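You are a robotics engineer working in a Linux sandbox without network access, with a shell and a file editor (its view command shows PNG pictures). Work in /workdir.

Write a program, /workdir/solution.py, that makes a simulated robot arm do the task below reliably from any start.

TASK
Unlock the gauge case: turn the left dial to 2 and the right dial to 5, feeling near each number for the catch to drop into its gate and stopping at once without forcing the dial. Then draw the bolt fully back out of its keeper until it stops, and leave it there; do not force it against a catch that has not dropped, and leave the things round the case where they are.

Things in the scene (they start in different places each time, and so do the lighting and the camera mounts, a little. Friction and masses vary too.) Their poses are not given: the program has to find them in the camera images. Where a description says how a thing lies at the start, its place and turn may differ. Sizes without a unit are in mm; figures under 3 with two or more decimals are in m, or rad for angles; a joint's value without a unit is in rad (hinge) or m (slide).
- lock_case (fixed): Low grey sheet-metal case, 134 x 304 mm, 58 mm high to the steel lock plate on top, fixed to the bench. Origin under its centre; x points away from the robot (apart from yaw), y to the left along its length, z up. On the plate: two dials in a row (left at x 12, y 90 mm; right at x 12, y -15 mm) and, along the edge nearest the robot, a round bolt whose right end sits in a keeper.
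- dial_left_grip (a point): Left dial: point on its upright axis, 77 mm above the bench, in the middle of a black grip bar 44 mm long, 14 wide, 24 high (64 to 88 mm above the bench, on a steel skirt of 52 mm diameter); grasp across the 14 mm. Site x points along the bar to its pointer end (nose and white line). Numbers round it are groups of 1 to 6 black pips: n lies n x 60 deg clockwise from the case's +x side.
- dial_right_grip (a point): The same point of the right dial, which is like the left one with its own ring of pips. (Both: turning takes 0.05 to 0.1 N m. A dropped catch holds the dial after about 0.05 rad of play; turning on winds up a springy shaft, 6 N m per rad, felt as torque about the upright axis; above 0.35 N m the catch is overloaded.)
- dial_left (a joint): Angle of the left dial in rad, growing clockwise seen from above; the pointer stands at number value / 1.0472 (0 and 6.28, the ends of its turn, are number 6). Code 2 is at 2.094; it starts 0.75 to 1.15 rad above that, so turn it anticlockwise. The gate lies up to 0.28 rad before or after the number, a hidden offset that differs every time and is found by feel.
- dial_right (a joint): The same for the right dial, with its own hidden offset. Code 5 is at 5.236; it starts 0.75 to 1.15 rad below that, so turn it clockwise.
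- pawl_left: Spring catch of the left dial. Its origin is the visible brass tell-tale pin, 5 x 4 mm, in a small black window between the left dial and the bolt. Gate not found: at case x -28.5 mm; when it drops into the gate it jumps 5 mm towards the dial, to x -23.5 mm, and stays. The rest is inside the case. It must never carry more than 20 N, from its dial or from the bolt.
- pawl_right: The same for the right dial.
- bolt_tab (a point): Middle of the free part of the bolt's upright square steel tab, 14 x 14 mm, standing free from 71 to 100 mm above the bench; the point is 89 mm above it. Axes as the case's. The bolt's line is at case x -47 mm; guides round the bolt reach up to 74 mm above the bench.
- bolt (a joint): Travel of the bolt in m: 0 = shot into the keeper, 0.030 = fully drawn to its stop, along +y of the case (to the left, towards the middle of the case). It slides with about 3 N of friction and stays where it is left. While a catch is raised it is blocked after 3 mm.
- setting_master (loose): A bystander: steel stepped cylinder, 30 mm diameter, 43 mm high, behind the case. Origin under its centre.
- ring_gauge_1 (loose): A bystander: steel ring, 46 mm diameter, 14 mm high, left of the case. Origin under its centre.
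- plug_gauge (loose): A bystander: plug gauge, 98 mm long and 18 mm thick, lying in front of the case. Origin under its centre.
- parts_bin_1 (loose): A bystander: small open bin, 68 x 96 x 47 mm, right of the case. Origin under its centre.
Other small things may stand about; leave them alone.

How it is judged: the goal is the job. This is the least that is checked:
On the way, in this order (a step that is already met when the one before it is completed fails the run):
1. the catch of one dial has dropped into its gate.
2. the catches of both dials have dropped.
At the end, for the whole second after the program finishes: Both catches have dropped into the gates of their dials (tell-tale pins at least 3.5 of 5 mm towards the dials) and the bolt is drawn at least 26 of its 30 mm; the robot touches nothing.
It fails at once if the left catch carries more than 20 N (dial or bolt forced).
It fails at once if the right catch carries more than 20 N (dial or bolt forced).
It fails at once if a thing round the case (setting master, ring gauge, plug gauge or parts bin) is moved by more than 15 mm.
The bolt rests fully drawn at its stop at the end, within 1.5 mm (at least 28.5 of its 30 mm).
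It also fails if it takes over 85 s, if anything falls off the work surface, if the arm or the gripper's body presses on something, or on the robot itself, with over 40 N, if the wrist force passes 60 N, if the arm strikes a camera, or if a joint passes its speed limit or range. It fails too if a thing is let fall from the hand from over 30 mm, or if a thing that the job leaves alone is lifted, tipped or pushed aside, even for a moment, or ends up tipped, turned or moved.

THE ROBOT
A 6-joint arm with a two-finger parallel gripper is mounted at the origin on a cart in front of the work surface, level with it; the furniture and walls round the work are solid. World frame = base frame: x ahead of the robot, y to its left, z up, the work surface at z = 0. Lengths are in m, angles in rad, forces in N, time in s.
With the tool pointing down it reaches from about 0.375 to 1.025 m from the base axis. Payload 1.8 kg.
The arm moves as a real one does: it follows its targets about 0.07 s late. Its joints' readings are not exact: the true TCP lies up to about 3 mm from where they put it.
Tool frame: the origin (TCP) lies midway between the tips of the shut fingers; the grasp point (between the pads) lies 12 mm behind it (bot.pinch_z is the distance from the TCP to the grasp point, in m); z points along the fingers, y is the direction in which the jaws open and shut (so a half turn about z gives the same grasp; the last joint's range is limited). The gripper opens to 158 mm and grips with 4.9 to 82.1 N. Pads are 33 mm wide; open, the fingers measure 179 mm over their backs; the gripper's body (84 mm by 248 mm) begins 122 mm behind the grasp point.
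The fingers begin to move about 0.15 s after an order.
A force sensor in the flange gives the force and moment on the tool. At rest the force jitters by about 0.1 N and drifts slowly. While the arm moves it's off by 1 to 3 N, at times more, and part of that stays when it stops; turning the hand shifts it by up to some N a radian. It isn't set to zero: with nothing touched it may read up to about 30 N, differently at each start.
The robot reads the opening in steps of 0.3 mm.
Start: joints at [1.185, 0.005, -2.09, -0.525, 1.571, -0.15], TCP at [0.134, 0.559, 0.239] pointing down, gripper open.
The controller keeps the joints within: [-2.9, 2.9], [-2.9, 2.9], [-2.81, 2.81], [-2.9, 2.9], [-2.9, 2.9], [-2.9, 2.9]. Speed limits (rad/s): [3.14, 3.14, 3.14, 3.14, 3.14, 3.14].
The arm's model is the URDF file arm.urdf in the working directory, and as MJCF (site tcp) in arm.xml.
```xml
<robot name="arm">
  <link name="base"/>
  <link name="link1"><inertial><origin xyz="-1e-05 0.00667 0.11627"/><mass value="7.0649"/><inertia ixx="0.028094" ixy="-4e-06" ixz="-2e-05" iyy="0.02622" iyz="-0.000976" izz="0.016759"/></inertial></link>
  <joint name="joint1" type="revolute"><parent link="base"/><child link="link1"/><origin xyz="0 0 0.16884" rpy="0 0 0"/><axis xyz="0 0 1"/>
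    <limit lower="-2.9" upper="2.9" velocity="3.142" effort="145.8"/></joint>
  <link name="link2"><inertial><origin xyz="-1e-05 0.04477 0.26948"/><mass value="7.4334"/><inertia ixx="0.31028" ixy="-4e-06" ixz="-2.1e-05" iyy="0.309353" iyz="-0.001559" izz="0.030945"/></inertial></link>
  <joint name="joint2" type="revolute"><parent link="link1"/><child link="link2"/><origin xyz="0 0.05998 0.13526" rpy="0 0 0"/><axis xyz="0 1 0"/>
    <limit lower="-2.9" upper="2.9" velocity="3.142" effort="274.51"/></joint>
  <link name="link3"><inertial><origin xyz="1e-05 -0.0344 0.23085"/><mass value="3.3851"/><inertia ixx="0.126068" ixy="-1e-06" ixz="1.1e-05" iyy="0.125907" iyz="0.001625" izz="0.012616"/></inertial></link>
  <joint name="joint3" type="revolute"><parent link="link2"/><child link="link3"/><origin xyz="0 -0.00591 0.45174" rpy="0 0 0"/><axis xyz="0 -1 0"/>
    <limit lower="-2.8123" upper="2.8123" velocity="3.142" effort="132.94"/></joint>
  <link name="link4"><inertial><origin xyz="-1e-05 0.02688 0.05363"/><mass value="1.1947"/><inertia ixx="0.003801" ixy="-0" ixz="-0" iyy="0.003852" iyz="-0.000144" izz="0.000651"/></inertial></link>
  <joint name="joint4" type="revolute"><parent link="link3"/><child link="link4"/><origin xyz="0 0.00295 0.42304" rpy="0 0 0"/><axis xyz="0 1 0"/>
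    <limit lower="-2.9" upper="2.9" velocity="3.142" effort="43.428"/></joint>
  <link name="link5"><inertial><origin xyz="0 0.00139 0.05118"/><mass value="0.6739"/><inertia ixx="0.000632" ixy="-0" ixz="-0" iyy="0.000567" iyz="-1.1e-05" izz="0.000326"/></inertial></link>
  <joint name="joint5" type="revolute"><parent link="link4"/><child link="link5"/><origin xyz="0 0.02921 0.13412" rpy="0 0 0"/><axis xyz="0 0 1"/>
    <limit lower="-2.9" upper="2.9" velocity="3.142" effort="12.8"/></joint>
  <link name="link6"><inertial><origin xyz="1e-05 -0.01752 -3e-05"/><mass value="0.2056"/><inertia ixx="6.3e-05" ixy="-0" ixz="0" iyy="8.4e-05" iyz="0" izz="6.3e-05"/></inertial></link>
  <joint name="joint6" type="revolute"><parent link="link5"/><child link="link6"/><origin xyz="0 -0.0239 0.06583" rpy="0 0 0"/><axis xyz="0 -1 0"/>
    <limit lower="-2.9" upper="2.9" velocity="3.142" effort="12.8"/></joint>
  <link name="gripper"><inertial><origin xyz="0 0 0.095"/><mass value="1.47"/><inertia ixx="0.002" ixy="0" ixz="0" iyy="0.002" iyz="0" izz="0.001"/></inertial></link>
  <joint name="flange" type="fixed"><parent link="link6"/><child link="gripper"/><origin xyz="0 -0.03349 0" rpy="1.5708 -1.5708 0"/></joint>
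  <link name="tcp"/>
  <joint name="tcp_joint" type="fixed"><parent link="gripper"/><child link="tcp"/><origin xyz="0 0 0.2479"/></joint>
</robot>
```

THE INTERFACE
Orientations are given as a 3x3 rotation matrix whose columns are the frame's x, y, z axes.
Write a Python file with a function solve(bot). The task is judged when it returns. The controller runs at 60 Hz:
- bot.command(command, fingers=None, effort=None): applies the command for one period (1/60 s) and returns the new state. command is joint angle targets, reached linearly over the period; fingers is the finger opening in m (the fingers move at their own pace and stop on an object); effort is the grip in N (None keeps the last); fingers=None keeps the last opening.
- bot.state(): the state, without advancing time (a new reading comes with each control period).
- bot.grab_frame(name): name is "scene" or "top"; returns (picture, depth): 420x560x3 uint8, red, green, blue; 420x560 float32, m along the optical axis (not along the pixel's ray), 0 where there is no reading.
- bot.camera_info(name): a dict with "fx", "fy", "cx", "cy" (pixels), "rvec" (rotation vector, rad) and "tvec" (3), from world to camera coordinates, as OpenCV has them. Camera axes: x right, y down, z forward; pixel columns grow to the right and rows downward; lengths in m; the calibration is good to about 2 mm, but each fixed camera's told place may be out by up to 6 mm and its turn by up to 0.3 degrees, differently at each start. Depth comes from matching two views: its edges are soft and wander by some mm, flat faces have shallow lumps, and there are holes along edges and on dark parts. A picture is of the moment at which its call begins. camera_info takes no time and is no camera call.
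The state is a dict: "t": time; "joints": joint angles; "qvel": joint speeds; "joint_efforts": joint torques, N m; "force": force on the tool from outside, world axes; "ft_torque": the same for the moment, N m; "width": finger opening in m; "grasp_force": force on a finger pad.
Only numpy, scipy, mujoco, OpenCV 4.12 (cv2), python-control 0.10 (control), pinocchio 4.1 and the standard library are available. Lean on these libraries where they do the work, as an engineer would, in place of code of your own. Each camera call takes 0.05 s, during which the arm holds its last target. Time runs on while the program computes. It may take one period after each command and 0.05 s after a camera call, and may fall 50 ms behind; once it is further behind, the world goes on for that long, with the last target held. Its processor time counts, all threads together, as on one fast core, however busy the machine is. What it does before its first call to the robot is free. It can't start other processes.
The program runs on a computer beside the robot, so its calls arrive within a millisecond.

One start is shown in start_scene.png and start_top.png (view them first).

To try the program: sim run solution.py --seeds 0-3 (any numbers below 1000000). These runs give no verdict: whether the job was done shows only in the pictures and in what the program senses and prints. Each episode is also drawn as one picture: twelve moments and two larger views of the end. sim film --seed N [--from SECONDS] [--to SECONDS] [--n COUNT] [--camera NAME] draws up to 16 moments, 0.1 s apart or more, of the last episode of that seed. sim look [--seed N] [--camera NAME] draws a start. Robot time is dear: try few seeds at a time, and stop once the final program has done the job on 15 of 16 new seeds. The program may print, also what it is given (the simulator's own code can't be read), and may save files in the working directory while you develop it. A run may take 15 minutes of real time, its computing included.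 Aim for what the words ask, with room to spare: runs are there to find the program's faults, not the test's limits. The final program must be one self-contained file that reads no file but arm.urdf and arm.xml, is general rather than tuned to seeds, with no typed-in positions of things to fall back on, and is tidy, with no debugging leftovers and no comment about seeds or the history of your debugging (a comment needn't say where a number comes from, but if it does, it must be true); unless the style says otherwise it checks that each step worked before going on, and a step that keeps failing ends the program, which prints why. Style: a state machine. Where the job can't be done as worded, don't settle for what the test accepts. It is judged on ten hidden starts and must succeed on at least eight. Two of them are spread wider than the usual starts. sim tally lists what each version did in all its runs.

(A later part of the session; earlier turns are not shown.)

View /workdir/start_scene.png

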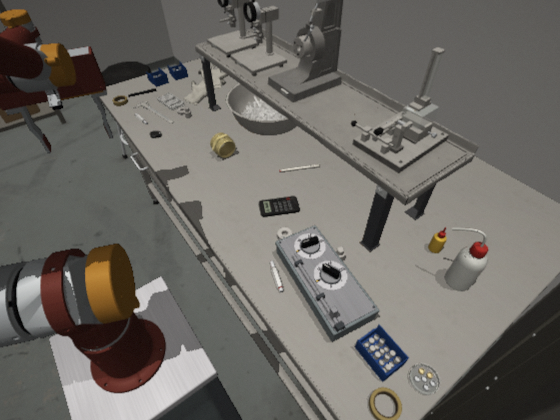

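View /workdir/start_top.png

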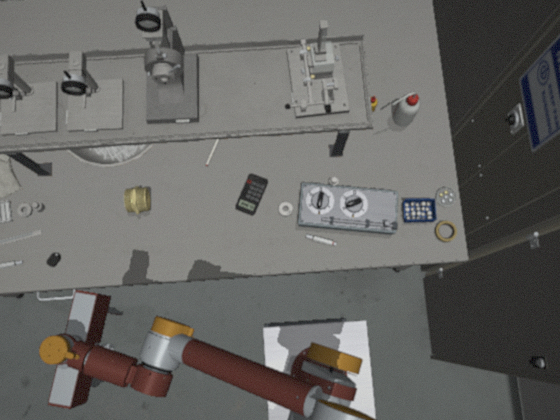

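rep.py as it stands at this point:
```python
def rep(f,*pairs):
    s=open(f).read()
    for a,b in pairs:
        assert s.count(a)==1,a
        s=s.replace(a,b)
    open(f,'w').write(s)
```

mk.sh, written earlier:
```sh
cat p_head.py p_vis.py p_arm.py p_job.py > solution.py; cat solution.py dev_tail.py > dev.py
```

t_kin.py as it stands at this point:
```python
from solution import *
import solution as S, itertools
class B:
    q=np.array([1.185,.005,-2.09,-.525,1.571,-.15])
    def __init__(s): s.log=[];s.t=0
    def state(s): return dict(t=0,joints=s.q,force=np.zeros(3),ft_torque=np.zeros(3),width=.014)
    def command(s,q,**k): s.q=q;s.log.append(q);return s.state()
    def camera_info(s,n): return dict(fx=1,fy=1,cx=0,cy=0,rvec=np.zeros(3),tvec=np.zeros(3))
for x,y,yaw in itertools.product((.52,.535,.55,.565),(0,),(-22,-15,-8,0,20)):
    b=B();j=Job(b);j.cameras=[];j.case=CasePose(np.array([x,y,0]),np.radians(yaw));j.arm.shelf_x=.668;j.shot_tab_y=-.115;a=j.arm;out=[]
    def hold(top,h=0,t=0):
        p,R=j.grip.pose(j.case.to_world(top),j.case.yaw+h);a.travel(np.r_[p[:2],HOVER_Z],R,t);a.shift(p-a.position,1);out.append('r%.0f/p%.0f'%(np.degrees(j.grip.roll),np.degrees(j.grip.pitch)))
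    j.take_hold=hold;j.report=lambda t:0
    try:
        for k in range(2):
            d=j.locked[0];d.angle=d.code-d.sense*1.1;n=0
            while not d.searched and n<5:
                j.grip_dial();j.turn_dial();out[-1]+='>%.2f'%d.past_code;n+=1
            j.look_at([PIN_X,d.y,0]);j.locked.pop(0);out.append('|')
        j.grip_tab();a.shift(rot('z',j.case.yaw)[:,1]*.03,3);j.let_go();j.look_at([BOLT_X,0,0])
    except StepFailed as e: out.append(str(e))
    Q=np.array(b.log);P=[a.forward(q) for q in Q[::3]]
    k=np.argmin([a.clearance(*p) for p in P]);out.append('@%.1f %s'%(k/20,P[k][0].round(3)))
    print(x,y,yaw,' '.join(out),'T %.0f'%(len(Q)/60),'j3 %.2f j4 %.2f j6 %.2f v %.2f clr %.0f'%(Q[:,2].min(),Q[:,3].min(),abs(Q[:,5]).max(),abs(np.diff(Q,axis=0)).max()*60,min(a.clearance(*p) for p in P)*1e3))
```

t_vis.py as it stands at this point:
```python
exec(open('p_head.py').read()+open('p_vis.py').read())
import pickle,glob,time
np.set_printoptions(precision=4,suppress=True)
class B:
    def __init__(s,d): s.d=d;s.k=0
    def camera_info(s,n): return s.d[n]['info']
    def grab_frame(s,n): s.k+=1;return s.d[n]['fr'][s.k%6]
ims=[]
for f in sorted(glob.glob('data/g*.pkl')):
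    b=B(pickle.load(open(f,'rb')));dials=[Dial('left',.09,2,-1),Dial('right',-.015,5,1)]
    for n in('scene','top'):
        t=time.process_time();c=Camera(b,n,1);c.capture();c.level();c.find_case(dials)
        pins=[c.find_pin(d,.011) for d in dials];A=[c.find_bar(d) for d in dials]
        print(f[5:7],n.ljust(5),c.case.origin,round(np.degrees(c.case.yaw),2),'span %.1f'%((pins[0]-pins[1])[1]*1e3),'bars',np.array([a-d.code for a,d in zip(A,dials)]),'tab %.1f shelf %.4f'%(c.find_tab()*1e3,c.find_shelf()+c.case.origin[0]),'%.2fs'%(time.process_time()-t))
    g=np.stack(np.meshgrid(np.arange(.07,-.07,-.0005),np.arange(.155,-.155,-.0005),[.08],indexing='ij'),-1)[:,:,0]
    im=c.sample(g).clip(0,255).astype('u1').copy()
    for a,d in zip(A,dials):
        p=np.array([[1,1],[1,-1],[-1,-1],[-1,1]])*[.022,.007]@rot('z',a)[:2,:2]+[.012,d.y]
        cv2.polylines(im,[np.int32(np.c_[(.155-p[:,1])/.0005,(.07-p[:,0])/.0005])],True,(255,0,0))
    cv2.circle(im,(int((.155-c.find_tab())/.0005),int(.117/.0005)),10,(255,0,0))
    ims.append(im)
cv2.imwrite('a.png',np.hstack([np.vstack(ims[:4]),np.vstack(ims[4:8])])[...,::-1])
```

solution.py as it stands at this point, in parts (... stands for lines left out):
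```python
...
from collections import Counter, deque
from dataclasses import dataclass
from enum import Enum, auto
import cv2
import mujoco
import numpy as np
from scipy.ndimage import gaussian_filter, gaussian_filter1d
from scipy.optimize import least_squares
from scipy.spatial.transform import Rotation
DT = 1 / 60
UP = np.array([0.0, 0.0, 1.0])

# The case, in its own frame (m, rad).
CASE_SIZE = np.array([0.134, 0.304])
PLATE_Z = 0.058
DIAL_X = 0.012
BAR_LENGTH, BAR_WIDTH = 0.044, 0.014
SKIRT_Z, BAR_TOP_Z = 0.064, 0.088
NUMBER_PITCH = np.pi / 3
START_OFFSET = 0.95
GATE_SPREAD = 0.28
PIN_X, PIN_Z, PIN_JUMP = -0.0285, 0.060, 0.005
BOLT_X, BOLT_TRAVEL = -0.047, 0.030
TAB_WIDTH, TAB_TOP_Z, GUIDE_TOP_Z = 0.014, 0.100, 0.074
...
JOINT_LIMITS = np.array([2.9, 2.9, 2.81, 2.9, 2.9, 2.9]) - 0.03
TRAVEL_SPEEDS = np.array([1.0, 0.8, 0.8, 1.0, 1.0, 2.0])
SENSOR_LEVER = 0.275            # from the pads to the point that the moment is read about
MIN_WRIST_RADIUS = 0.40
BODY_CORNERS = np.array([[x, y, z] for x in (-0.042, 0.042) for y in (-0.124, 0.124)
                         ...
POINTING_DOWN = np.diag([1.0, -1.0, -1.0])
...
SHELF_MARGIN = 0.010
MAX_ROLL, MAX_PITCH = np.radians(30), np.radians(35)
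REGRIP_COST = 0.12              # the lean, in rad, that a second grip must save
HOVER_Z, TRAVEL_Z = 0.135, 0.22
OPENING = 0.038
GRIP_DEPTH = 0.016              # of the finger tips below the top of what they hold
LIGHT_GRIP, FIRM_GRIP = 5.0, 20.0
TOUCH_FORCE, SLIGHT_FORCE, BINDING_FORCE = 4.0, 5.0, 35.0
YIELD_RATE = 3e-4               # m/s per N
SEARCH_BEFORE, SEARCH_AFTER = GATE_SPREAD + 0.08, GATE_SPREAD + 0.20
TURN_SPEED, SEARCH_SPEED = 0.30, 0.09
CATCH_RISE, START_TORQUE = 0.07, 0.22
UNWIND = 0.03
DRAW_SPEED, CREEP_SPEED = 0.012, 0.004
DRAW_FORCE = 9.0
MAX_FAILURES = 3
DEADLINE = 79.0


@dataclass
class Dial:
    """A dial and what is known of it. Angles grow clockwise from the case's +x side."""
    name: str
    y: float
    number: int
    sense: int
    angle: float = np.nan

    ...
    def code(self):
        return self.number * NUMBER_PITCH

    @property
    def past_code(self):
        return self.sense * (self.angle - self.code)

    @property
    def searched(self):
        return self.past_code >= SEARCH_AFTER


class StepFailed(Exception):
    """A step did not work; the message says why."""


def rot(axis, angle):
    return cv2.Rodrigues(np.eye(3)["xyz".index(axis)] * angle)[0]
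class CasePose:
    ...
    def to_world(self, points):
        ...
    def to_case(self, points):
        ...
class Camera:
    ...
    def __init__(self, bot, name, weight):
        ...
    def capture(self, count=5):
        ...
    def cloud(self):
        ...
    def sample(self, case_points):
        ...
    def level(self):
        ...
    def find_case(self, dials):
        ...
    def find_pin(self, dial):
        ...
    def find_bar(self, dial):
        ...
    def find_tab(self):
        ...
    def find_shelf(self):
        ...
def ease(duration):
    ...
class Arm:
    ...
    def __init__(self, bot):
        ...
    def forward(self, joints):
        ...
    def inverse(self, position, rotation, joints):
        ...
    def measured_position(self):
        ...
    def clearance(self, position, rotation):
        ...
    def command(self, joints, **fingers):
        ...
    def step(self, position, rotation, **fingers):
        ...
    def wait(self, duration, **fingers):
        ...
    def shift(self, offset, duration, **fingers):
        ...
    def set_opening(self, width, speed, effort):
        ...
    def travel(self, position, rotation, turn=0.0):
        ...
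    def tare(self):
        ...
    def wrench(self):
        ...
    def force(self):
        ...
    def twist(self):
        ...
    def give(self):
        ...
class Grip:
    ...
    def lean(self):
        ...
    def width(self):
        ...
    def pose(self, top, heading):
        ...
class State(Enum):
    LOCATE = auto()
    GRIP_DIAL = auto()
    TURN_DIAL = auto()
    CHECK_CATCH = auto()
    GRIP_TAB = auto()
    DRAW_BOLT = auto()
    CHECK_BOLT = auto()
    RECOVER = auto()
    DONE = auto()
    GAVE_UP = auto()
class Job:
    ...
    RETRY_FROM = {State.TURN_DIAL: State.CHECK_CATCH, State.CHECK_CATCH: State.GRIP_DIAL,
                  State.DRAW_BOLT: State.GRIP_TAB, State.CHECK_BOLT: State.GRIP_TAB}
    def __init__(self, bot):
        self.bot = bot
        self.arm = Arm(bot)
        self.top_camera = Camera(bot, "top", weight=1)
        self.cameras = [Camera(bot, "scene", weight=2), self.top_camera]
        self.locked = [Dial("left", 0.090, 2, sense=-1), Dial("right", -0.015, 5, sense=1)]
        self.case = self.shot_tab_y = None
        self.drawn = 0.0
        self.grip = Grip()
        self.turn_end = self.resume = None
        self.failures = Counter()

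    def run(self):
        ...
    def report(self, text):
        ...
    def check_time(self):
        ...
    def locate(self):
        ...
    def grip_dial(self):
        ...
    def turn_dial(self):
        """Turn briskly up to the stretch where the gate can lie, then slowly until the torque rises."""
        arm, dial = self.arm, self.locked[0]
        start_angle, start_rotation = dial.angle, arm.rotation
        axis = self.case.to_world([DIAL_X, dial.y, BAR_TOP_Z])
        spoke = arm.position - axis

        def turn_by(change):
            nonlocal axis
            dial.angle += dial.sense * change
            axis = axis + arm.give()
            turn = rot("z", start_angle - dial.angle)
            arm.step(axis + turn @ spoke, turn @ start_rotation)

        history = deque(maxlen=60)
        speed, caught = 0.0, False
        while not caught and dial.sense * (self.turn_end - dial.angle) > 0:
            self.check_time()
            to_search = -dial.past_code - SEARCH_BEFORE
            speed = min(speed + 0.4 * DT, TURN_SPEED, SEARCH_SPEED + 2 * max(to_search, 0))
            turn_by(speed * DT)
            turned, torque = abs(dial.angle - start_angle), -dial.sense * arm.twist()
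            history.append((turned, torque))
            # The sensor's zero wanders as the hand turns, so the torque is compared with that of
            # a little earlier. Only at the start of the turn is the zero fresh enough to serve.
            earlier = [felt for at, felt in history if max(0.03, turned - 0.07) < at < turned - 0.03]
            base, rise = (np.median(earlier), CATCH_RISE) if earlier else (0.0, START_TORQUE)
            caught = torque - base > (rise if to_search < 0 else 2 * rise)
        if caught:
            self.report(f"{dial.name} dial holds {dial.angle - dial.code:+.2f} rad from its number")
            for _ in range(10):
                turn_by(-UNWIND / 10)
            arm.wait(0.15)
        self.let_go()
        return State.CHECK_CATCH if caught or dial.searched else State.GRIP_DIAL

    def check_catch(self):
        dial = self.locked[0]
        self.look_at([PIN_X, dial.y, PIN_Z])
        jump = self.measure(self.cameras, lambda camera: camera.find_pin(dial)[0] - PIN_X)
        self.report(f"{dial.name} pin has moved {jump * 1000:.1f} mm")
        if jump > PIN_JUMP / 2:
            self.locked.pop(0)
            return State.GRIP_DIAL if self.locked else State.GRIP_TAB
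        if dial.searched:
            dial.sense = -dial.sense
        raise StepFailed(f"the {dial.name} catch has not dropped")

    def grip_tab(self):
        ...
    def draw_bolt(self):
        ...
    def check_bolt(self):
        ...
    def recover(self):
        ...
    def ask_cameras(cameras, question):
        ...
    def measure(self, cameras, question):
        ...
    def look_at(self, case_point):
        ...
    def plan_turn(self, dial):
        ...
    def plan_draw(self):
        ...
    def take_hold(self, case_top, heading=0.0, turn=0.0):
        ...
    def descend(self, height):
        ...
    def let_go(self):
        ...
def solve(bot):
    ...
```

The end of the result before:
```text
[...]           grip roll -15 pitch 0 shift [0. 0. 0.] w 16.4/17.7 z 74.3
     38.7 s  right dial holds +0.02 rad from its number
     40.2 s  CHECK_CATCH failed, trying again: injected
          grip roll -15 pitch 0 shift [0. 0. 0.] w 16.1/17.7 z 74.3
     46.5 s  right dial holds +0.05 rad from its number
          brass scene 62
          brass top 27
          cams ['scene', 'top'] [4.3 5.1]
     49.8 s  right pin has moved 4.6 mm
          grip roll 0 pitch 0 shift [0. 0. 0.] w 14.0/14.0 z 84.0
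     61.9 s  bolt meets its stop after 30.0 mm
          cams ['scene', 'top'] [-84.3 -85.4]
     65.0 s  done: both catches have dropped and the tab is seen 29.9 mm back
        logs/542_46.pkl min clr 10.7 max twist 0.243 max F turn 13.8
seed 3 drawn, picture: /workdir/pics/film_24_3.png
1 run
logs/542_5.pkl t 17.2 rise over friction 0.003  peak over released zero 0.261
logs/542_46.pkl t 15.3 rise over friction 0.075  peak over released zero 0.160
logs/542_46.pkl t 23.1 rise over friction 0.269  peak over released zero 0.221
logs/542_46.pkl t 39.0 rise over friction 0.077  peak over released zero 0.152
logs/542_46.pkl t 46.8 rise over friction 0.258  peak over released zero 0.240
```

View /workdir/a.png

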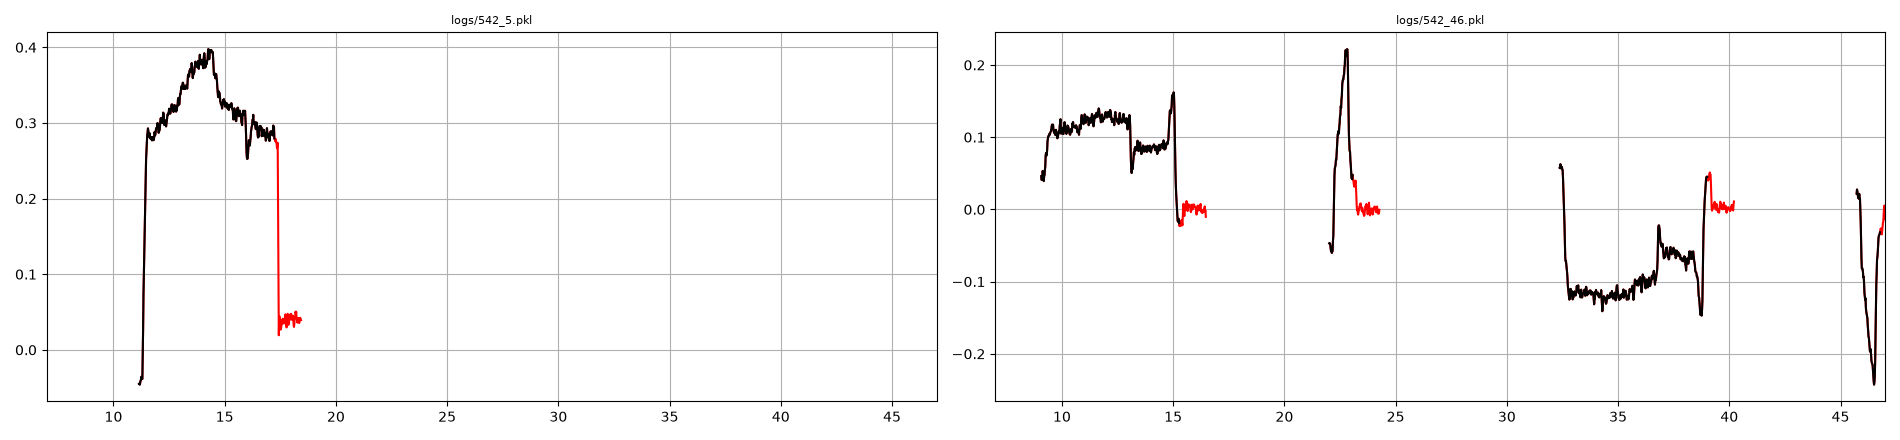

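```bash
cd /workdir; python3 - <<'E'
from rep import rep
rep('p_job.py',('return State.CHECK_CATCH if caught or dial.searched else State.GRIP_DIAL','return State.CHECK_CATCH if caught or dial.past_code > -SEARCH_BEFORE else State.GRIP_DIAL'),
('jump > PIN_JUMP / 2','jump > 0.6 * PIN_JUMP'),('if dial.searched:','if dial.past_code >= SEARCH_AFTER:'),
('''        self.grip = Grip()''','''        self.grip = Grip()'''))
rep('p_head.py',('''
    @property
    def searched(self):
        return self.past_code >= SEARCH_AFTER
''',''),('SKIRT_Z, BAR_TOP_Z = 0.064, 0.088','BAR_TOP_Z = 0.088'),
('''    """A dial and what is known of it. Angles grow clockwise from the case's +x side."""''','''    """A dial. Angles grow clockwise from the case's +x side; `sense` is the way it is being turned."""'''))
rep('t_kin.py',('not d.searched','d.past_code<SEARCH_AFTER'))
E
sh mk.sh; python3 -m pyflakes solution.py 2>&1 | head; awk 'length>110' solution.py; cat solution.py
```

```text
"""Unlock the gauge case: feel both dials into their gates, then draw the bolt.

The case is found in the two fixed cameras.  Each dial is gripped, turned towards its number and
then turned slowly until the wrist feels the catch take hold; the tell-tale pin confirms the drop.
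Only then is the bolt drawn, with limited force, to its stop.  The hand's body is long enough to
reach the shelf behind the case, so the hand leans away from the shelf where it has to.
"""
from collections import Counter, deque
from dataclasses import dataclass
from enum import Enum, auto

import cv2
import mujoco
import numpy as np
from scipy.ndimage import gaussian_filter, gaussian_filter1d
from scipy.optimize import least_squares
from scipy.spatial.transform import Rotation

DT = 1 / 60
UP = np.array([0.0, 0.0, 1.0])

# The case, in its own frame (m, rad).
CASE_SIZE = np.array([0.134, 0.304])
PLATE_Z = 0.058
DIAL_X = 0.012
BAR_LENGTH, BAR_WIDTH = 0.044, 0.014
BAR_TOP_Z = 0.088
NUMBER_PITCH = np.pi / 3
START_OFFSET = 0.95
GATE_SPREAD = 0.28
PIN_X, PIN_Z, PIN_JUMP = -0.0285, 0.060, 0.005
BOLT_X, BOLT_TRAVEL = -0.047, 0.030
TAB_WIDTH, TAB_TOP_Z, GUIDE_TOP_Z = 0.014, 0.100, 0.074

# The arm and its hand.
JOINT_LIMITS = np.array([2.9, 2.9, 2.81, 2.9, 2.9, 2.9]) - 0.03
TRAVEL_SPEEDS = np.array([1.0, 0.8, 0.8, 1.0, 1.0, 2.0])
SENSOR_LEVER = 0.275            # from the pads to the point that the moment is read about
MIN_WRIST_RADIUS = 0.40
BODY_CORNERS = np.array([[x, y, z] for x in (-0.042, 0.042) for y in (-0.124, 0.124)
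                         for z in (-0.133, -0.248)])
POINTING_DOWN = np.diag([1.0, -1.0, -1.0])

# How the job is done.
SHELF_MARGIN = 0.010
MAX_ROLL, MAX_PITCH = np.radians(30), np.radians(35)
REGRIP_COST = 0.12              # the lean, in rad, that a second grip must save
HOVER_Z, TRAVEL_Z = 0.135, 0.22
OPENING = 0.038
GRIP_DEPTH = 0.016              # of the finger tips below the top of what they hold
LIGHT_GRIP, FIRM_GRIP = 5.0, 20.0
TOUCH_FORCE, SLIGHT_FORCE, BINDING_FORCE = 4.0, 5.0, 35.0
YIELD_RATE = 3e-4               # m/s per N
SEARCH_BEFORE, SEARCH_AFTER = GATE_SPREAD + 0.08, GATE_SPREAD + 0.20
TURN_SPEED, SEARCH_SPEED = 0.30, 0.09
CATCH_RISE, START_TORQUE = 0.07, 0.22
UNWIND = 0.03
DRAW_SPEED, CREEP_SPEED = 0.012, 0.004
DRAW_FORCE = 9.0
MAX_FAILURES = 3
DEADLINE = 79.0


@dataclass
class Dial:
    """A dial. Angles grow clockwise from the case's +x side; `sense` is the way it is being turned."""
    name: str
    y: float
    number: int
    sense: int
    angle: float = np.nan

    @property
    def code(self):
        return self.number * NUMBER_PITCH

    @property
    def past_code(self):
        return self.sense * (self.angle - self.code)


class StepFailed(Exception):
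    """A step did not work; the message says why."""


def rot(axis, angle):
    return cv2.Rodrigues(np.eye(3)["xyz".index(axis)] * angle)[0]


# ---------------------------------------------------------------------------------- vision

@dataclass
class CasePose:
    origin: np.ndarray
    yaw: float

    def to_world(self, points):
        return np.asarray(points) @ rot("z", self.yaw).T + self.origin

    def to_case(self, points):
        return (np.asarray(points) - self.origin) @ rot("z", self.yaw)


class Camera:
    """A fixed camera. It keeps its own estimate of the case, in which its mounting error cancels."""

    def __init__(self, bot, name, weight):
        self.bot, self.name, self.weight = bot, name, weight
        info = bot.camera_info(name)
        self.focal = np.array([info["fx"], info["fy"]])
        self.centre = np.array([info["cx"], info["cy"]])
        self.rotation = Rotation.from_rotvec(np.ravel(info["rvec"])).as_matrix()
        self.position = -self.rotation.T @ np.ravel(info["tvec"])
        self.picture = self.depth = self.case = None

    def capture(self, count=5):
        """Average a few frames; keep depth only where most of them have a reading."""
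        pictures, depths = zip(*(self.bot.grab_frame(self.name) for _ in range(count)))
        self.picture = np.mean(pictures, axis=0, dtype=np.float32)
        readings = np.count_nonzero(depths, axis=0)
        self.depth = np.sum(depths, axis=0) / np.maximum(readings, 1) * (readings > count / 2)

    def cloud(self):
        rows, columns = np.nonzero(self.depth)
        rays = np.c_[(np.c_[columns, rows] - self.centre) / self.focal, np.ones(len(rows))]
        return (rays * self.depth[rows, columns, None]) @ self.rotation + self.position

    def sample(self, case_points):
        """Colours seen at a grid of points of the case's frame, provided nothing hides them."""
        seen = (self.case.to_world(case_points) - self.position) @ self.rotation.T
        pixels = (seen[..., :2] / seen[..., 2:] * self.focal + self.centre).astype(np.float32)
        depth = cv2.remap(self.depth, pixels, None, cv2.INTER_NEAREST)
        if ((depth > 0) & (depth < seen[..., 2] - 0.08)).any():
            raise StepFailed(f"the {self.name} camera's view is blocked")
        return cv2.remap(self.picture, pixels, None, cv2.INTER_CUBIC)

    def level(self):
        """Correct the camera's tilt and height so that the bench comes out at z = 0."""
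        points = self.cloud()[::5]
        x, y, z = points.T
        bench = points[(abs(z) < 0.02) & (x > 0.3) & (np.hypot(x, y) < 0.9)]
        if len(bench) < 500:
            raise StepFailed(f"the {self.name} camera does not see the bench")
        terms = np.c_[bench[:, :2], np.ones(len(bench))]
        plane = least_squares(lambda c: terms @ c - bench[:, 2], np.zeros(3), lambda c: terms,
                              loss="cauchy", f_scale=0.003).x
        self.rotation = self.rotation @ Rotation.from_rotvec([plane[1], -plane[0], 0]).as_matrix()
        self.position = self.position - UP * (plane @ [*self.position[:2], 1])

    def find_case(self, dials):
        """Match the case's outline in the depth picture, then refine with the two brass pins."""
        cell, size = 0.004, 300
        corner = np.array([0.0, -size * cell / 2])
        points = self.cloud()
        top = points[(points[:, 2] > PLATE_Z - 0.012) & (points[:, 2] < TAB_TOP_Z + 0.01)]
        cells = np.rint((top[:, :2] - corner) / cell).astype(int)
        cells = cells[((cells >= 0) & (cells < size)).all(axis=1)]
        grid = np.zeros((size, size), np.float32)
        grid[cells[:, 0], cells[:, 1]] = 1
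        grid = cv2.morphologyEx(grid, cv2.MORPH_CLOSE, np.ones((3, 3)))

        offsets = np.moveaxis(np.mgrid[-48:49, -48:49], 0, -1) * cell
        matches = []
        for yaw in np.radians(np.arange(-60, 61, 2)):
            outside = (abs(offsets @ rot("z", yaw)[:2, :2]) - CASE_SIZE / 2).max(axis=-1)
            inner, rim = outside < -0.002, (outside >= -0.002) & (outside < 0.015)
            kernel = inner / inner.sum() - 0.5 * rim / rim.sum()
            _, score, _, (column, row) = cv2.minMaxLoc(cv2.filter2D(grid, -1, kernel))
            matches.append((score, yaw, row, column))
        score, yaw, row, column = max(matches)
        if score < 0.65:
            raise StepFailed(f"the {self.name} camera does not see the case")
        self.case = CasePose(np.append(corner + cell * np.array([row, column]), 0), yaw)

        left, right = self.case.to_world([self.find_pin(dial) for dial in dials])
        span = left - right
        if abs(np.linalg.norm(span) - (dials[0].y - dials[1].y)) > 0.005:
            raise StepFailed(f"the pins seen by the {self.name} camera do not fit the case")
        yaw = np.arctan2(-span[0], span[1])
        middle = [PIN_X, (dials[0].y + dials[1].y) / 2, PIN_Z]
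        self.case = CasePose((left + right) / 2 - rot("z", yaw) @ middle, yaw)
        return self.case

    def find_pin(self, dial):
        """Centre of the brass spot beside a dial, in the case's frame."""
        steps = np.arange(-0.013, 0.013, 0.0005)
        points = np.stack(np.meshgrid(PIN_X + steps, dial.y + steps, [PIN_Z]), axis=-1)[:, :, 0]
        red, _, blue = np.moveaxis(self.sample(points), -1, 0)
        brass = gaussian_filter(red - blue, 2)
        brass -= np.median(brass)
        if brass.max() < 10:
            raise StepFailed(f"the {self.name} camera does not see the {dial.name} pin")
        weights = np.maximum(brass - 0.5 * brass.max(), 0)
        return np.tensordot(weights, points, 2) / weights.sum()

    def find_bar(self, dial):
        """Angle of a dial: the turn at which the bar's outline covers the darkest patch."""
        outline = np.stack(np.meshgrid(np.linspace(-0.5, 0.5, 23) * BAR_LENGTH,
                                       np.linspace(-0.5, 0.5, 8) * BAR_WIDTH, [0]), axis=-1)[:, :, 0]
        angles = dial.code - dial.sense * START_OFFSET + np.arange(-0.5, 0.5, 0.02)
        turned = np.concatenate([outline @ rot("z", angle) for angle in angles])
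        shifts = np.arange(-0.003, 0.0031, 0.001)
        brightness = np.min([
            np.log(self.sample(turned + [DIAL_X + dx, dial.y + dy, BAR_TOP_Z - 0.008]).clip(20))
            .reshape(len(angles), -1).mean(axis=1) for dx in shifts for dy in shifts], axis=0)
        return angles[gaussian_filter1d(brightness, 2).argmin()]

    def find_tab(self):
        """Case y of the bolt's tab, the one thing on the bolt's line that tops the guides."""
        points = self.case.to_case(self.cloud())
        x, y, z = points.T
        right_half = (y < 0) & (y > -CASE_SIZE[1] / 2)
        line = points[right_half & (abs(x - BOLT_X) < 0.015) & (z < TAB_TOP_Z + 0.02)]
        if len(line) == 0 or line[:, 2].max() < GUIDE_TOP_Z + 0.008:
            raise StepFailed(f"the {self.name} camera does not see the bolt's tab")
        _, peak_y, peak_z = line[line[:, 2].argmax()]
        tab = line[abs(line[:, 1] - peak_y) < TAB_WIDTH]
        return np.average(tab[:, 1], weights=np.maximum(tab[:, 2] - peak_z + 0.012, 0))

    def find_shelf(self):
        """Distance along world x from the case's origin to the nearest tall thing behind it."""
        x, y, z = (self.cloud() - self.case.origin).T
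        tall = np.sort(x[(x > 0) & (abs(y) < 0.3) & (z > 0.17) & (z < 0.5)])
        return tall[20] if len(tall) > 20 else 1.0


# ------------------------------------------------------------------------------------- arm

def ease(duration):
    """Minimum-jerk progress from 0 to 1, one value per control period."""
    s = np.linspace(0, 1, max(int(duration / DT), 2) + 1)[1:]
    return s ** 3 * (10 - 15 * s + 6 * s ** 2)


class Arm:
    """Kinematics, motion and the wrist sensor. `position` and `rotation` are the TCP's target."""

    def __init__(self, bot):
        self.bot = bot
        self.model = mujoco.MjModel.from_xml_path("arm.xml")
        self.data = mujoco.MjData(self.model)
        self.state = bot.state()
        self.joints = np.array(self.state["joints"])
        self.position, self.rotation = self.forward(self.joints)
        self.wrenches = deque(maxlen=15)
        self.zero = np.zeros(6)
        self.shelf_x = np.inf

    def forward(self, joints):
        self.data.qpos[:] = joints
        mujoco.mj_kinematics(self.model, self.data)
        tcp = self.data.site("tcp")
        return tcp.xpos.copy(), tcp.xmat.reshape(3, 3).copy()

    def inverse(self, position, rotation, joints):
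        jacobian = np.zeros((6, 6))
        for _ in range(40):
            at, turned = self.forward(joints)
            error = np.r_[position - at, Rotation.from_matrix(rotation @ turned.T).as_rotvec()]
            if abs(error).max() < 1e-6:
                return joints
            mujoco.mj_comPos(self.model, self.data)
            mujoco.mj_jacSite(self.model, self.data, jacobian[:3], jacobian[3:],
                              self.model.site("tcp").id)
            change = np.linalg.solve(jacobian, error)
            joints = joints + change / max(1, abs(change).max() / 0.3)
        raise StepFailed("the hand cannot reach its target")

    def measured_position(self):
        return self.forward(self.state["joints"])[0]

    def clearance(self, position, rotation):
        """Room between the hand's body and the upright plane through the shelf's edge."""
        return self.shelf_x - position[0] - (BODY_CORNERS @ rotation[0]).max()

    def command(self, joints, **fingers):
        if (abs(joints) > JOINT_LIMITS).any():
            raise StepFailed("a joint would leave its range")
        self.joints = joints
        self.position, self.rotation = self.forward(joints)
        self.state = self.bot.command(joints, **fingers)
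        tool = self.forward(self.state["joints"])[1]
        self.wrenches.append(np.r_[self.state["force"] @ tool, self.state["ft_torque"] @ tool])

    def step(self, position, rotation, **fingers):
        self.command(self.inverse(position, rotation, self.joints), **fingers)

    def wait(self, duration, **fingers):
        for _ in range(round(duration / DT)):
            self.command(self.joints, **fingers)

    def shift(self, offset, duration, **fingers):
        start, rotation = self.position, self.rotation
        for s in ease(duration):
            self.step(start + s * offset, rotation, **fingers)

    def set_opening(self, width, speed, effort):
        start = self.state["width"]
        for opening in np.linspace(start, width, int(abs(width - start) / speed / DT) + 2):
            self.command(self.joints, fingers=opening, effort=effort)
        self.wait(0.3)

    def travel(self, position, rotation, turn=0.0):
        """Move through free space, bowing the path away from the shelf and up as far as needed.
        Of the two equal hand turns, take the one that best centres the last joint's range on
        the clockwise `turn` that is to follow."""
        goal = self.inverse(position, rotation, self.joints)
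        goal = np.r_[goal[:5], goal[5] - np.pi * round((goal[5] + turn / 2) / np.pi)]
        start, move = self.joints, goal - self.joints
        shares = np.linspace(0, 1, 25)
        poses = [self.forward(start + s * move) for s in shares]
        room = np.array([[self.clearance(*pose), pose[0][2]] for pose in poses])
        least = np.minimum(room[[0, -1]].min(axis=0), [SHELF_MARGIN, HOVER_Z])
        lacking = (least - room[1:-1]) / np.sin(np.pi * shares[1:-1, None])
        back, up = np.maximum(lacking.max(axis=0) + [0.015, 0], 0)
        for s in ease(max(1.875 * (abs(move) / TRAVEL_SPEEDS).max(), 0.6 + 15 * back)):
            joints = start + s * move
            at, turned = self.forward(joints)
            self.command(self.inverse(at + np.sin(np.pi * s) * np.array([-back, 0, up]), turned, joints))

    def tare(self):
        """Zero the sensor in tool axes, in which its offset and the hand's weight stay put
        while the hand turns about the upright."""
        self.wait(0.3)
        self.zero = np.mean(self.wrenches, axis=0)

    def wrench(self):
        return np.mean(list(self.wrenches)[-3:], axis=0) - self.zero

    def force(self):
        """Force on the pads, world axes. Sideways it is taken from the moment, which is steadier."""
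< truncated lines 332-333 >
...NSOR_LEVER, -moment_x / SENSOR_LEVER, along]

    def twist(self):
        """Clockwise torque of the held thing on the hand, from the moment about the tool's axis."""
        return self.wrench()[5] / -self.rotation[2, 2]

    def give(self):
        """This period's small move that eases the force on the pads. A slight force is left alone:
        yielding to it would set the joint servos hunting."""
        force = self.force()
        size = np.linalg.norm(force)
        if size > BINDING_FORCE:
            raise StepFailed("the hand is binding")
        return force * (1 - SLIGHT_FORCE / max(size, SLIGHT_FORCE)) * YIELD_RATE * DT


@dataclass(frozen=True)
class Grip:
    """How the hand stands on an upright bar: leaning across it (roll) or along it (pitch)."""
    roll: float = 0.0
    pitch: float = 0.0

    @property
    def lean(self):
        return abs(self.roll) + abs(self.pitch)

    @property
    def width(self):
        return BAR_WIDTH * np.cos(self.roll) + GRIP_DEPTH * abs(np.sin(self.roll))

    def pose(self, top, heading):
        """TCP pose on the bar whose top centre is `top` and which runs along `heading`."""
        rotation = rot("z", heading) @ rot("x", self.roll) @ rot("y", self.pitch) @ POINTING_DOWN
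        beyond = (GRIP_DEPTH * np.cos(self.lean) - BAR_WIDTH * np.sin(self.lean)) / 2
        return top - UP * GRIP_DEPTH / 2 + rotation[:, 2] * beyond, rotation


# ----------------------------------------------------------------------------------- the job

class State(Enum):
    LOCATE = auto()
    GRIP_DIAL = auto()
    TURN_DIAL = auto()
    CHECK_CATCH = auto()
    GRIP_TAB = auto()
    DRAW_BOLT = auto()
    CHECK_BOLT = auto()
    RECOVER = auto()
    DONE = auto()
    GAVE_UP = auto()


class Job:
    """The state machine: each state's method does one step, checks it and names the next state."""

    RETRY_FROM = {State.TURN_DIAL: State.CHECK_CATCH, State.CHECK_CATCH: State.GRIP_DIAL,
                  State.DRAW_BOLT: State.GRIP_TAB, State.CHECK_BOLT: State.GRIP_TAB}

    def __init__(self, bot):
        self.bot = bot
        self.arm = Arm(bot)
        self.top_camera = Camera(bot, "top", weight=1)
        self.cameras = [Camera(bot, "scene", weight=2), self.top_camera]
        self.locked = [Dial("left", 0.090, 2, sense=-1), Dial("right", -0.015, 5, sense=1)]
        self.case = self.shot_tab_y = None
        self.drawn = 0.0
        self.grip = Grip()
        self.turn_end = self.resume = None
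        self.failures = Counter()

    def run(self):
        state = State.LOCATE
        while state not in (State.DONE, State.GAVE_UP):
            try:
                state = getattr(self, state.name.lower())()
            except StepFailed as failure:
                self.failures[state] += 1
                final = (state is State.RECOVER or self.failures[state] >= MAX_FAILURES
                         or self.bot.state()["t"] > DEADLINE)
                self.report(f"{state.name} failed, {'giving up' if final else 'trying again'}: {failure}")
                self.resume = State.GAVE_UP if final else self.RETRY_FROM.get(state, state)
                state = State.GAVE_UP if state is State.RECOVER else State.RECOVER

    def report(self, text):
        print(f"{self.bot.state()['t']:5.1f} s  {text}")

    def check_time(self):
        if self.bot.state()["t"] > DEADLINE:
            raise StepFailed("out of time")

    # States

    def locate(self):
        for camera in self.cameras:
            camera.capture()
            camera.level()
        seeing, poses = self.ask_cameras(self.cameras, lambda camera: camera.find_case(self.locked))
        origins = [pose.origin for pose in poses]
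        if np.ptp(origins, axis=0).max() > 0.025:
            raise StepFailed("the cameras disagree about where the case is")
        weights = [camera.weight for camera in seeing]
        self.case = CasePose(np.average(origins, 0, weights), np.mean([pose.yaw for pose in poses]))
        self.shot_tab_y = self.measure(seeing, Camera.find_tab)
        self.arm.shelf_x = self.case.origin[0] + min(camera.find_shelf() for camera in seeing)
        for dial in self.locked:
            dial.angle = (self.top_camera.find_bar(dial) if self.top_camera in seeing
                          else dial.code - dial.sense * START_OFFSET)
        self.cameras = seeing
        self.report(f"case at {self.case.origin[:2].round(3)}, yaw {self.case.yaw:.2f}")
        return State.GRIP_DIAL

    def grip_dial(self):
        dial = self.locked[0]
        self.grip, self.turn_end = self.plan_turn(dial)
        self.take_hold([DIAL_X, dial.y, BAR_TOP_Z], -dial.angle, self.turn_end - dial.angle)
        return State.TURN_DIAL

    def turn_dial(self):
        """Turn briskly up to the stretch where the gate can lie, then slowly until the torque rises."""
        arm, dial = self.arm, self.locked[0]
        start_angle, start_rotation = dial.angle, arm.rotation
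        axis = self.case.to_world([DIAL_X, dial.y, BAR_TOP_Z])
        spoke = arm.position - axis

        def turn_by(change):
            nonlocal axis
            dial.angle += dial.sense * change
            axis = axis + arm.give()
            turn = rot("z", start_angle - dial.angle)
            arm.step(axis + turn @ spoke, turn @ start_rotation)

        history = deque(maxlen=60)
        speed, caught = 0.0, False
        while not caught and dial.sense * (self.turn_end - dial.angle) > 0:
            self.check_time()
            to_search = -dial.past_code - SEARCH_BEFORE
            speed = min(speed + 0.4 * DT, TURN_SPEED, SEARCH_SPEED + 2 * max(to_search, 0))
            turn_by(speed * DT)
            turned, torque = abs(dial.angle - start_angle), -dial.sense * arm.twist()
            history.append((turned, torque))
            # The sensor's zero wanders as the hand turns, so the torque is compared with that of
            # a little earlier. Only at the start of the turn is the zero fresh enough to serve.
            earlier = [felt for at, felt in history if max(0.03, turned - 0.07) < at < turned - 0.03]
            base, rise = (np.median(earlier), CATCH_RISE) if earlier else (0.0, START_TORQUE)
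            caught = torque - base > (rise if to_search < 0 else 2 * rise)
        if caught:
            self.report(f"{dial.name} dial holds {dial.angle - dial.code:+.2f} rad from its number")
            for _ in range(10):
                turn_by(-UNWIND / 10)
            arm.wait(0.15)
        self.let_go()
        return State.CHECK_CATCH if caught or dial.past_code > -SEARCH_BEFORE else State.GRIP_DIAL

    def check_catch(self):
        dial = self.locked[0]
        self.look_at([PIN_X, dial.y, PIN_Z])
        jump = self.measure(self.cameras, lambda camera: camera.find_pin(dial)[0] - PIN_X)
        self.report(f"{dial.name} pin has moved {jump * 1000:.1f} mm")
        if jump > 0.6 * PIN_JUMP:
            self.locked.pop(0)
            return State.GRIP_DIAL if self.locked else State.GRIP_TAB
        if dial.past_code >= SEARCH_AFTER:
            dial.sense = -dial.sense
        raise StepFailed(f"the {dial.name} catch has not dropped")

    def grip_tab(self):
        self.grip = self.plan_draw()
        self.take_hold([BOLT_X, self.shot_tab_y + self.drawn, TAB_TOP_Z])
        return State.DRAW_BOLT

    def draw_bolt(self):
        """Creep where a raised catch or the stop can be met, and stop when the pull rises."""
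        arm = self.arm
        along = rot("z", self.case.yaw)[:, 1]
        position, rotation = arm.position, arm.rotation
        shot = arm.measured_position() @ along - self.drawn
        while -arm.force() @ along < DRAW_FORCE:
            self.check_time()
            if position @ along - shot > BOLT_TRAVEL + 0.015:
                raise StepFailed("the bolt's stop was not felt")
            speed = DRAW_SPEED if 0.005 < self.drawn < BOLT_TRAVEL - 0.008 else CREEP_SPEED
            give = arm.give()
            position = position + give + along * (speed * DT - give @ along)
            arm.step(position, rotation)
            self.drawn = arm.measured_position() @ along - shot
        if self.drawn < BOLT_TRAVEL - 0.004:
            raise StepFailed(f"the bolt is blocked after {self.drawn * 1000:.1f} mm")
        self.report(f"bolt meets its stop after {self.drawn * 1000:.1f} mm")
        self.let_go()
        return State.CHECK_BOLT

    def check_bolt(self):
        self.look_at([BOLT_X, 0, TAB_TOP_Z])
        seen = self.measure(self.cameras, Camera.find_tab) - self.shot_tab_y
        if abs(seen - BOLT_TRAVEL) > 0.004:
            self.drawn = np.clip(seen, 0, BOLT_TRAVEL)
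            raise StepFailed(f"the tab is seen {seen * 1000:.1f} mm from where it was")
        self.report(f"done: both catches have dropped and the tab is seen {seen * 1000:.1f} mm back")
        return State.DONE

    def recover(self):
        self.let_go()
        return self.resume

    # Their parts

    @staticmethod
    def ask_cameras(cameras, question):
        """The cameras that can answer, and their answers."""
        answers, reasons = {}, []
        for camera in cameras:
            try:
                answers[camera] = question(camera)
            except StepFailed as failure:
                reasons.append(str(failure))
        if not answers:
            raise StepFailed("; ".join(reasons))
        return list(answers), list(answers.values())

    def measure(self, cameras, question):
        seeing, answers = self.ask_cameras(cameras, question)
        return np.average(answers, weights=[camera.weight for camera in seeing])

    def look_at(self, case_point):
        """Swing the arm to the left of a point of the case, out of the cameras' way, and look."""
        x, y, _ = self.case.to_world(case_point)
        aside = rot("z", np.arctan2(y, x) + 0.6)
        self.arm.travel(aside @ [0.48, 0, TRAVEL_Z], aside @ POINTING_DOWN)
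        for camera in self.cameras:
            camera.capture()

    def plan_turn(self, dial):
        """The grip for the rest of a dial's search, and the angle up to which to turn with it.
        The hand leans as little as the shelf allows, and regrips on the way if that saves lean.
        If no grip can finish the search, it takes the one that gets furthest."""
        top = self.case.to_world([DIAL_X, dial.y, BAR_TOP_Z])
        angles = np.linspace(dial.angle, dial.code + dial.sense * SEARCH_AFTER, 40)
        grips = ([Grip(pitch=pitch) for pitch in np.linspace(-MAX_PITCH, MAX_PITCH, 21)]
                 + [Grip(roll=roll) for roll in np.linspace(-MAX_ROLL, MAX_ROLL, 21)])
        clear_until, clear_from = {}, {}
        for grip in grips:
            blocked = [i for i, angle in enumerate(angles) if
                       self.arm.clearance(*grip.pose(top, self.case.yaw - angle)) < SHELF_MARGIN]
            clear_until[grip] = min(blocked, default=len(angles)) - 1
            clear_from[grip] = max(blocked, default=-1) + 1
        plans = [(grip.lean, grip, angles[-1]) for grip in grips if clear_from[grip] == 0]
        plans += [(REGRIP_COST + max(first.lean, second.lean) + 0.1 * first.lean,
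                   first, angles[clear_from[second] + 1])
                  for first in grips for second in grips if clear_from[second] < clear_until[first]]
        if plans:
            return min(plans, key=lambda plan: plan[0])[1:]
        furthest = max(grips, key=clear_until.get)
        if abs(angles[max(clear_until[furthest], 0)] - dial.angle) < 0.05:
            raise StepFailed(f"the shelf leaves no room to turn the {dial.name} dial")
        return furthest, angles[clear_until[furthest]]

    def plan_draw(self):
        """The most upright grip, jaws along the bolt, that stays clear of the shelf and keeps
        the wrist far enough from the robot's base."""
        ends = self.case.to_world([[BOLT_X, self.shot_tab_y + y, TAB_TOP_Z] for y in (0, BOLT_TRAVEL)])
        for pitch in sorted(np.linspace(-MAX_PITCH, MAX_PITCH, 21), key=abs):
            grip = Grip(pitch=pitch)
            if all(self.arm.clearance(at, turned) >= SHELF_MARGIN
                   and np.linalg.norm((at - SENSOR_LEVER * turned[:, 2])[:2]) >= MIN_WRIST_RADIUS
                   for at, turned in (grip.pose(top, self.case.yaw) for top in ends)):
                return grip
        raise StepFailed("there is no room to grip the bolt's tab")

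    def take_hold(self, case_top, heading=0.0, turn=0.0):
        """Come down over a bar, centre the jaws on it by touch and grip it."""
        self.check_time()
        arm = self.arm
        position, rotation = self.grip.pose(self.case.to_world(case_top), self.case.yaw + heading)
        misses = self.failures[State.GRIP_DIAL] + self.failures[State.GRIP_TAB]
        arm.command(arm.joints, fingers=OPENING + 0.008 * misses, effort=LIGHT_GRIP)
        arm.travel(np.r_[position[:2], HOVER_Z], rotation, turn)
        self.descend(position[2])
        jaws = arm.rotation[:, 1] * [1, 1, 0]
        jaws /= np.linalg.norm(jaws)
        for _ in range(4):
            arm.tare()
            arm.set_opening(self.grip.width - 0.006, 0.04, LIGHT_GRIP)
            spare = arm.state["width"] - self.grip.width
            if spare < -0.004:
                raise StepFailed("the fingers closed on nothing")
            push = arm.force() @ jaws
            offset = (arm.measured_position() - arm.position) @ jaws
            if abs(push) > 2:
                offset += np.sign(push) * max(spare, 0) / 2
            if abs(offset) < 0.001 and spare < 0.003:
                arm.wait(0.3, fingers=0.0, effort=FIRM_GRIP)
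                return
            arm.set_opening(arm.state["width"] + 0.008, 0.1, LIGHT_GRIP)
            arm.shift(offset * jaws, 0.4)
            self.case.origin = self.case.origin + offset * jaws
        raise StepFailed("the jaws do not centre on the grip")

    def descend(self, height):
        """Lower the open hand. A touch near the end is the dial's skirt; an earlier one is a miss."""
        arm = self.arm
        arm.shift(UP * (height + GRIP_DEPTH + 0.012 - arm.position[2]), 0.6)
        arm.tare()
        while (left := arm.position[2] - height) > 1e-4:
            arm.step(arm.position - UP * min(0.016 * DT, 0.004 * DT + 0.03 * left), arm.rotation)
            if arm.force()[2] > TOUCH_FORCE:
                arm.shift(UP * 0.003, 0.2)
                if left > 0.006:
                    raise StepFailed("a finger landed on top of something")
                return

    def let_go(self):
        """Open the hand and lift it clear. A rolled hand rises as it opens, to spare the skirt."""
        arm = self.arm
        if arm.position[2] < HOVER_Z - 0.001:
            arm.wait(0.2, fingers=arm.state["width"] + 0.008)
            arm.shift(UP * OPENING / 3 * abs(np.sin(self.grip.roll)), 0.2, fingers=OPENING)
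            arm.wait(0.1)
            arm.shift(UP * (HOVER_Z - arm.position[2]), 0.7)


def solve(bot):
    cv2.setNumThreads(1)
    Job(bot).run()
```

```bash
cd /workdir; python3 - <<'E'
from rep import rep
a=open('p_vis.py').read()
i=a.index('    def find_bar(');j=a.index('    def find_tab(')
a=a[:i]+'''    def find_bar(self, dial):
        """Angle of a dial: the turn at which the bar's top and foot cover the darkest patch."""
        bar = np.stack(np.meshgrid(np.linspace(-0.5, 0.5, 15) * BAR_LENGTH,
                                   np.linspace(-0.5, 0.5, 6) * BAR_WIDTH,
                                   [SKIRT_Z, BAR_TOP_Z]), axis=-1).reshape(-1, 3)
        angles = dial.code - dial.sense * START_OFFSET + np.arange(-0.5, 0.5, 0.02)
        turned = np.array([bar @ rot("z", angle) for angle in angles])
        shifts = np.linspace(-0.002, 0.002, 5)
        brightness = np.min([
            np.log(self.sample(turned + [DIAL_X + dx, dial.y + dy, 0]).clip(20)).mean(axis=(1, 2))
            for dx in shifts for dy in shifts], axis=0)
        return angles[gaussian_filter1d(brightness, 2).argmin()]

'''+a[j:]
a=a.replace('else 1.0','else np.inf')
open('p_vis.py','w').write(a)
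rep('p_head.py',('BAR_TOP_Z = 0.088','SKIRT_Z, BAR_TOP_Z = 0.064, 0.088'),
('CATCH_RISE, START_TORQUE = 0.07, 0.22\nUNWIND = 0.03\n','''CATCH_RISE = 0.07               # N m over the torque of turning
START_TORQUE = 0.22             # N m in all, while the torque of turning is not yet known
UNWIND = 0.03                   # rad turned back to unload a dropped catch
'''))
rep('p_arm.py',('''Zero the sensor in tool axes, in which its offset and the hand's weight stay put
        while the hand turns about the upright.''','''Zero the sensor in tool axes, in which the hand's weight and most of the offset stay put
        while the hand turns about the upright.'''))
rep('p_job.py',('''            dial.angle = (self.top_camera.find_bar(dial) if self.top_camera in seeing
                          else dial.code - dial.sense * START_OFFSET)
''','''            dial.angle = self.measure(seeing, lambda camera: camera.find_bar(dial))
'''),('''        self.top_camera = Camera(bot, "top", weight=1)
        self.cameras = [Camera(bot, "scene", weight=2), self.top_camera]
''','''        self.cameras = [Camera(bot, "scene", weight=2), Camera(bot, "top", weight=1)]
'''),('''            arm.set_opening(self.grip.width - 0.006, 0.04, LIGHT_GRIP)
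            spare = arm.state["width"] - self.grip.width
            if spare < -0.004:
                raise StepFailed("the fingers closed on nothing")
''','''            arm.set_opening(BAR_WIDTH - 0.005, 0.04, LIGHT_GRIP)
            if arm.state["width"] < BAR_WIDTH - 0.003:
                raise StepFailed("the fingers closed on nothing")
            spare = arm.state["width"] - self.grip.width
'''))
rep('t_vis.py',('c.find_pin(d,.011)','c.find_pin(d)'))
E
sh mk.sh; OPENBLAS_NUM_THREADS=1 python3 t_vis.py
```

```text
g0 scene [0.4647 0.1905 0.    ] 15.59 span 104.5 bars [ 0.81 -0.69] tab -114.9 shelf 0.6698 1.09s
g0 top   [ 0.4606  0.1952 -0.    ] 15.42 span 105.4 bars [ 1.01 -0.89] tab -116.1 shelf 0.6676 1.04s
g1 scene [ 0.5428  0.0464 -0.    ] 3.49 span 105.3 bars [ 0.87 -0.65] tab -113.3 shelf 0.6662 1.02s
g1 top   [ 0.5461  0.0433 -0.    ] 2.68 span 105.1 bars [ 1.01 -0.85] tab -116.8 shelf 0.6758 1.01s
g2 scene [ 0.496   0.0476 -0.    ] -14.08 span 104.9 bars [ 0.85 -0.67] tab -115.6 shelf 0.6640 1.05s
g2 top   [0.5014 0.0441 0.    ] -14.02 span 105.4 bars [ 0.99 -0.87] tab -115.1 shelf 0.6744 1.01s
g3 scene [ 0.4917 -0.0347  0.    ] -17.17 span 105.2 bars [ 0.69 -0.75] tab -115.4 shelf 0.6685 1.03s
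g3 top   [ 0.4983 -0.0306 -0.    ] -16.48 span 106.4 bars [ 0.79 -0.91] tab -115.0 shelf 0.6779 0.99s
g4 scene [ 0.5078 -0.1095 -0.    ] -3.89 span 104.9 bars [ 0.79 -0.73] tab -114.1 shelf 0.6677 1.07s
g4 top   [ 0.5082 -0.1064 -0.    ] -4.31 span 104.9 bars [ 0.93 -0.87] tab -117.9 shelf 0.6735 1.05s
g5 scene [ 0.5031  0.0048 -0.    ] -7.26 span 105.9 bars [ 0.81 -0.81] tab -115.0 shelf 0.6715 1.02s
g5 top   [0.5017 0.0029 0.    ] -7.83 span 104.8 bars [ 0.95 -0.99] tab -116.7 shelf 0.6749 1.06s
g6 scene [0.5427 0.0052 0.    ] -13.66 span 104.7 bars [ 1.01 -0.81] tab -114.9 shelf 0.6654 1.29s
g6 top   [ 0.5392  0.004  -0.    ] -14.69 span 104.4 bars [ 1.11 -0.95] tab -114.6 shelf 0.6663 1.10s
g7 scene [0.5138 0.038  0.    ] -9.34 span 104.4 bars [ 0.61 -0.95] tab -114.2 shelf 0.6666 1.22s
g7 top   [0.5099 0.04   0.    ] -9.38 span 104.9 bars [ 0.75 -1.11] tab -115.4 shelf 0.6655 1.30s
```

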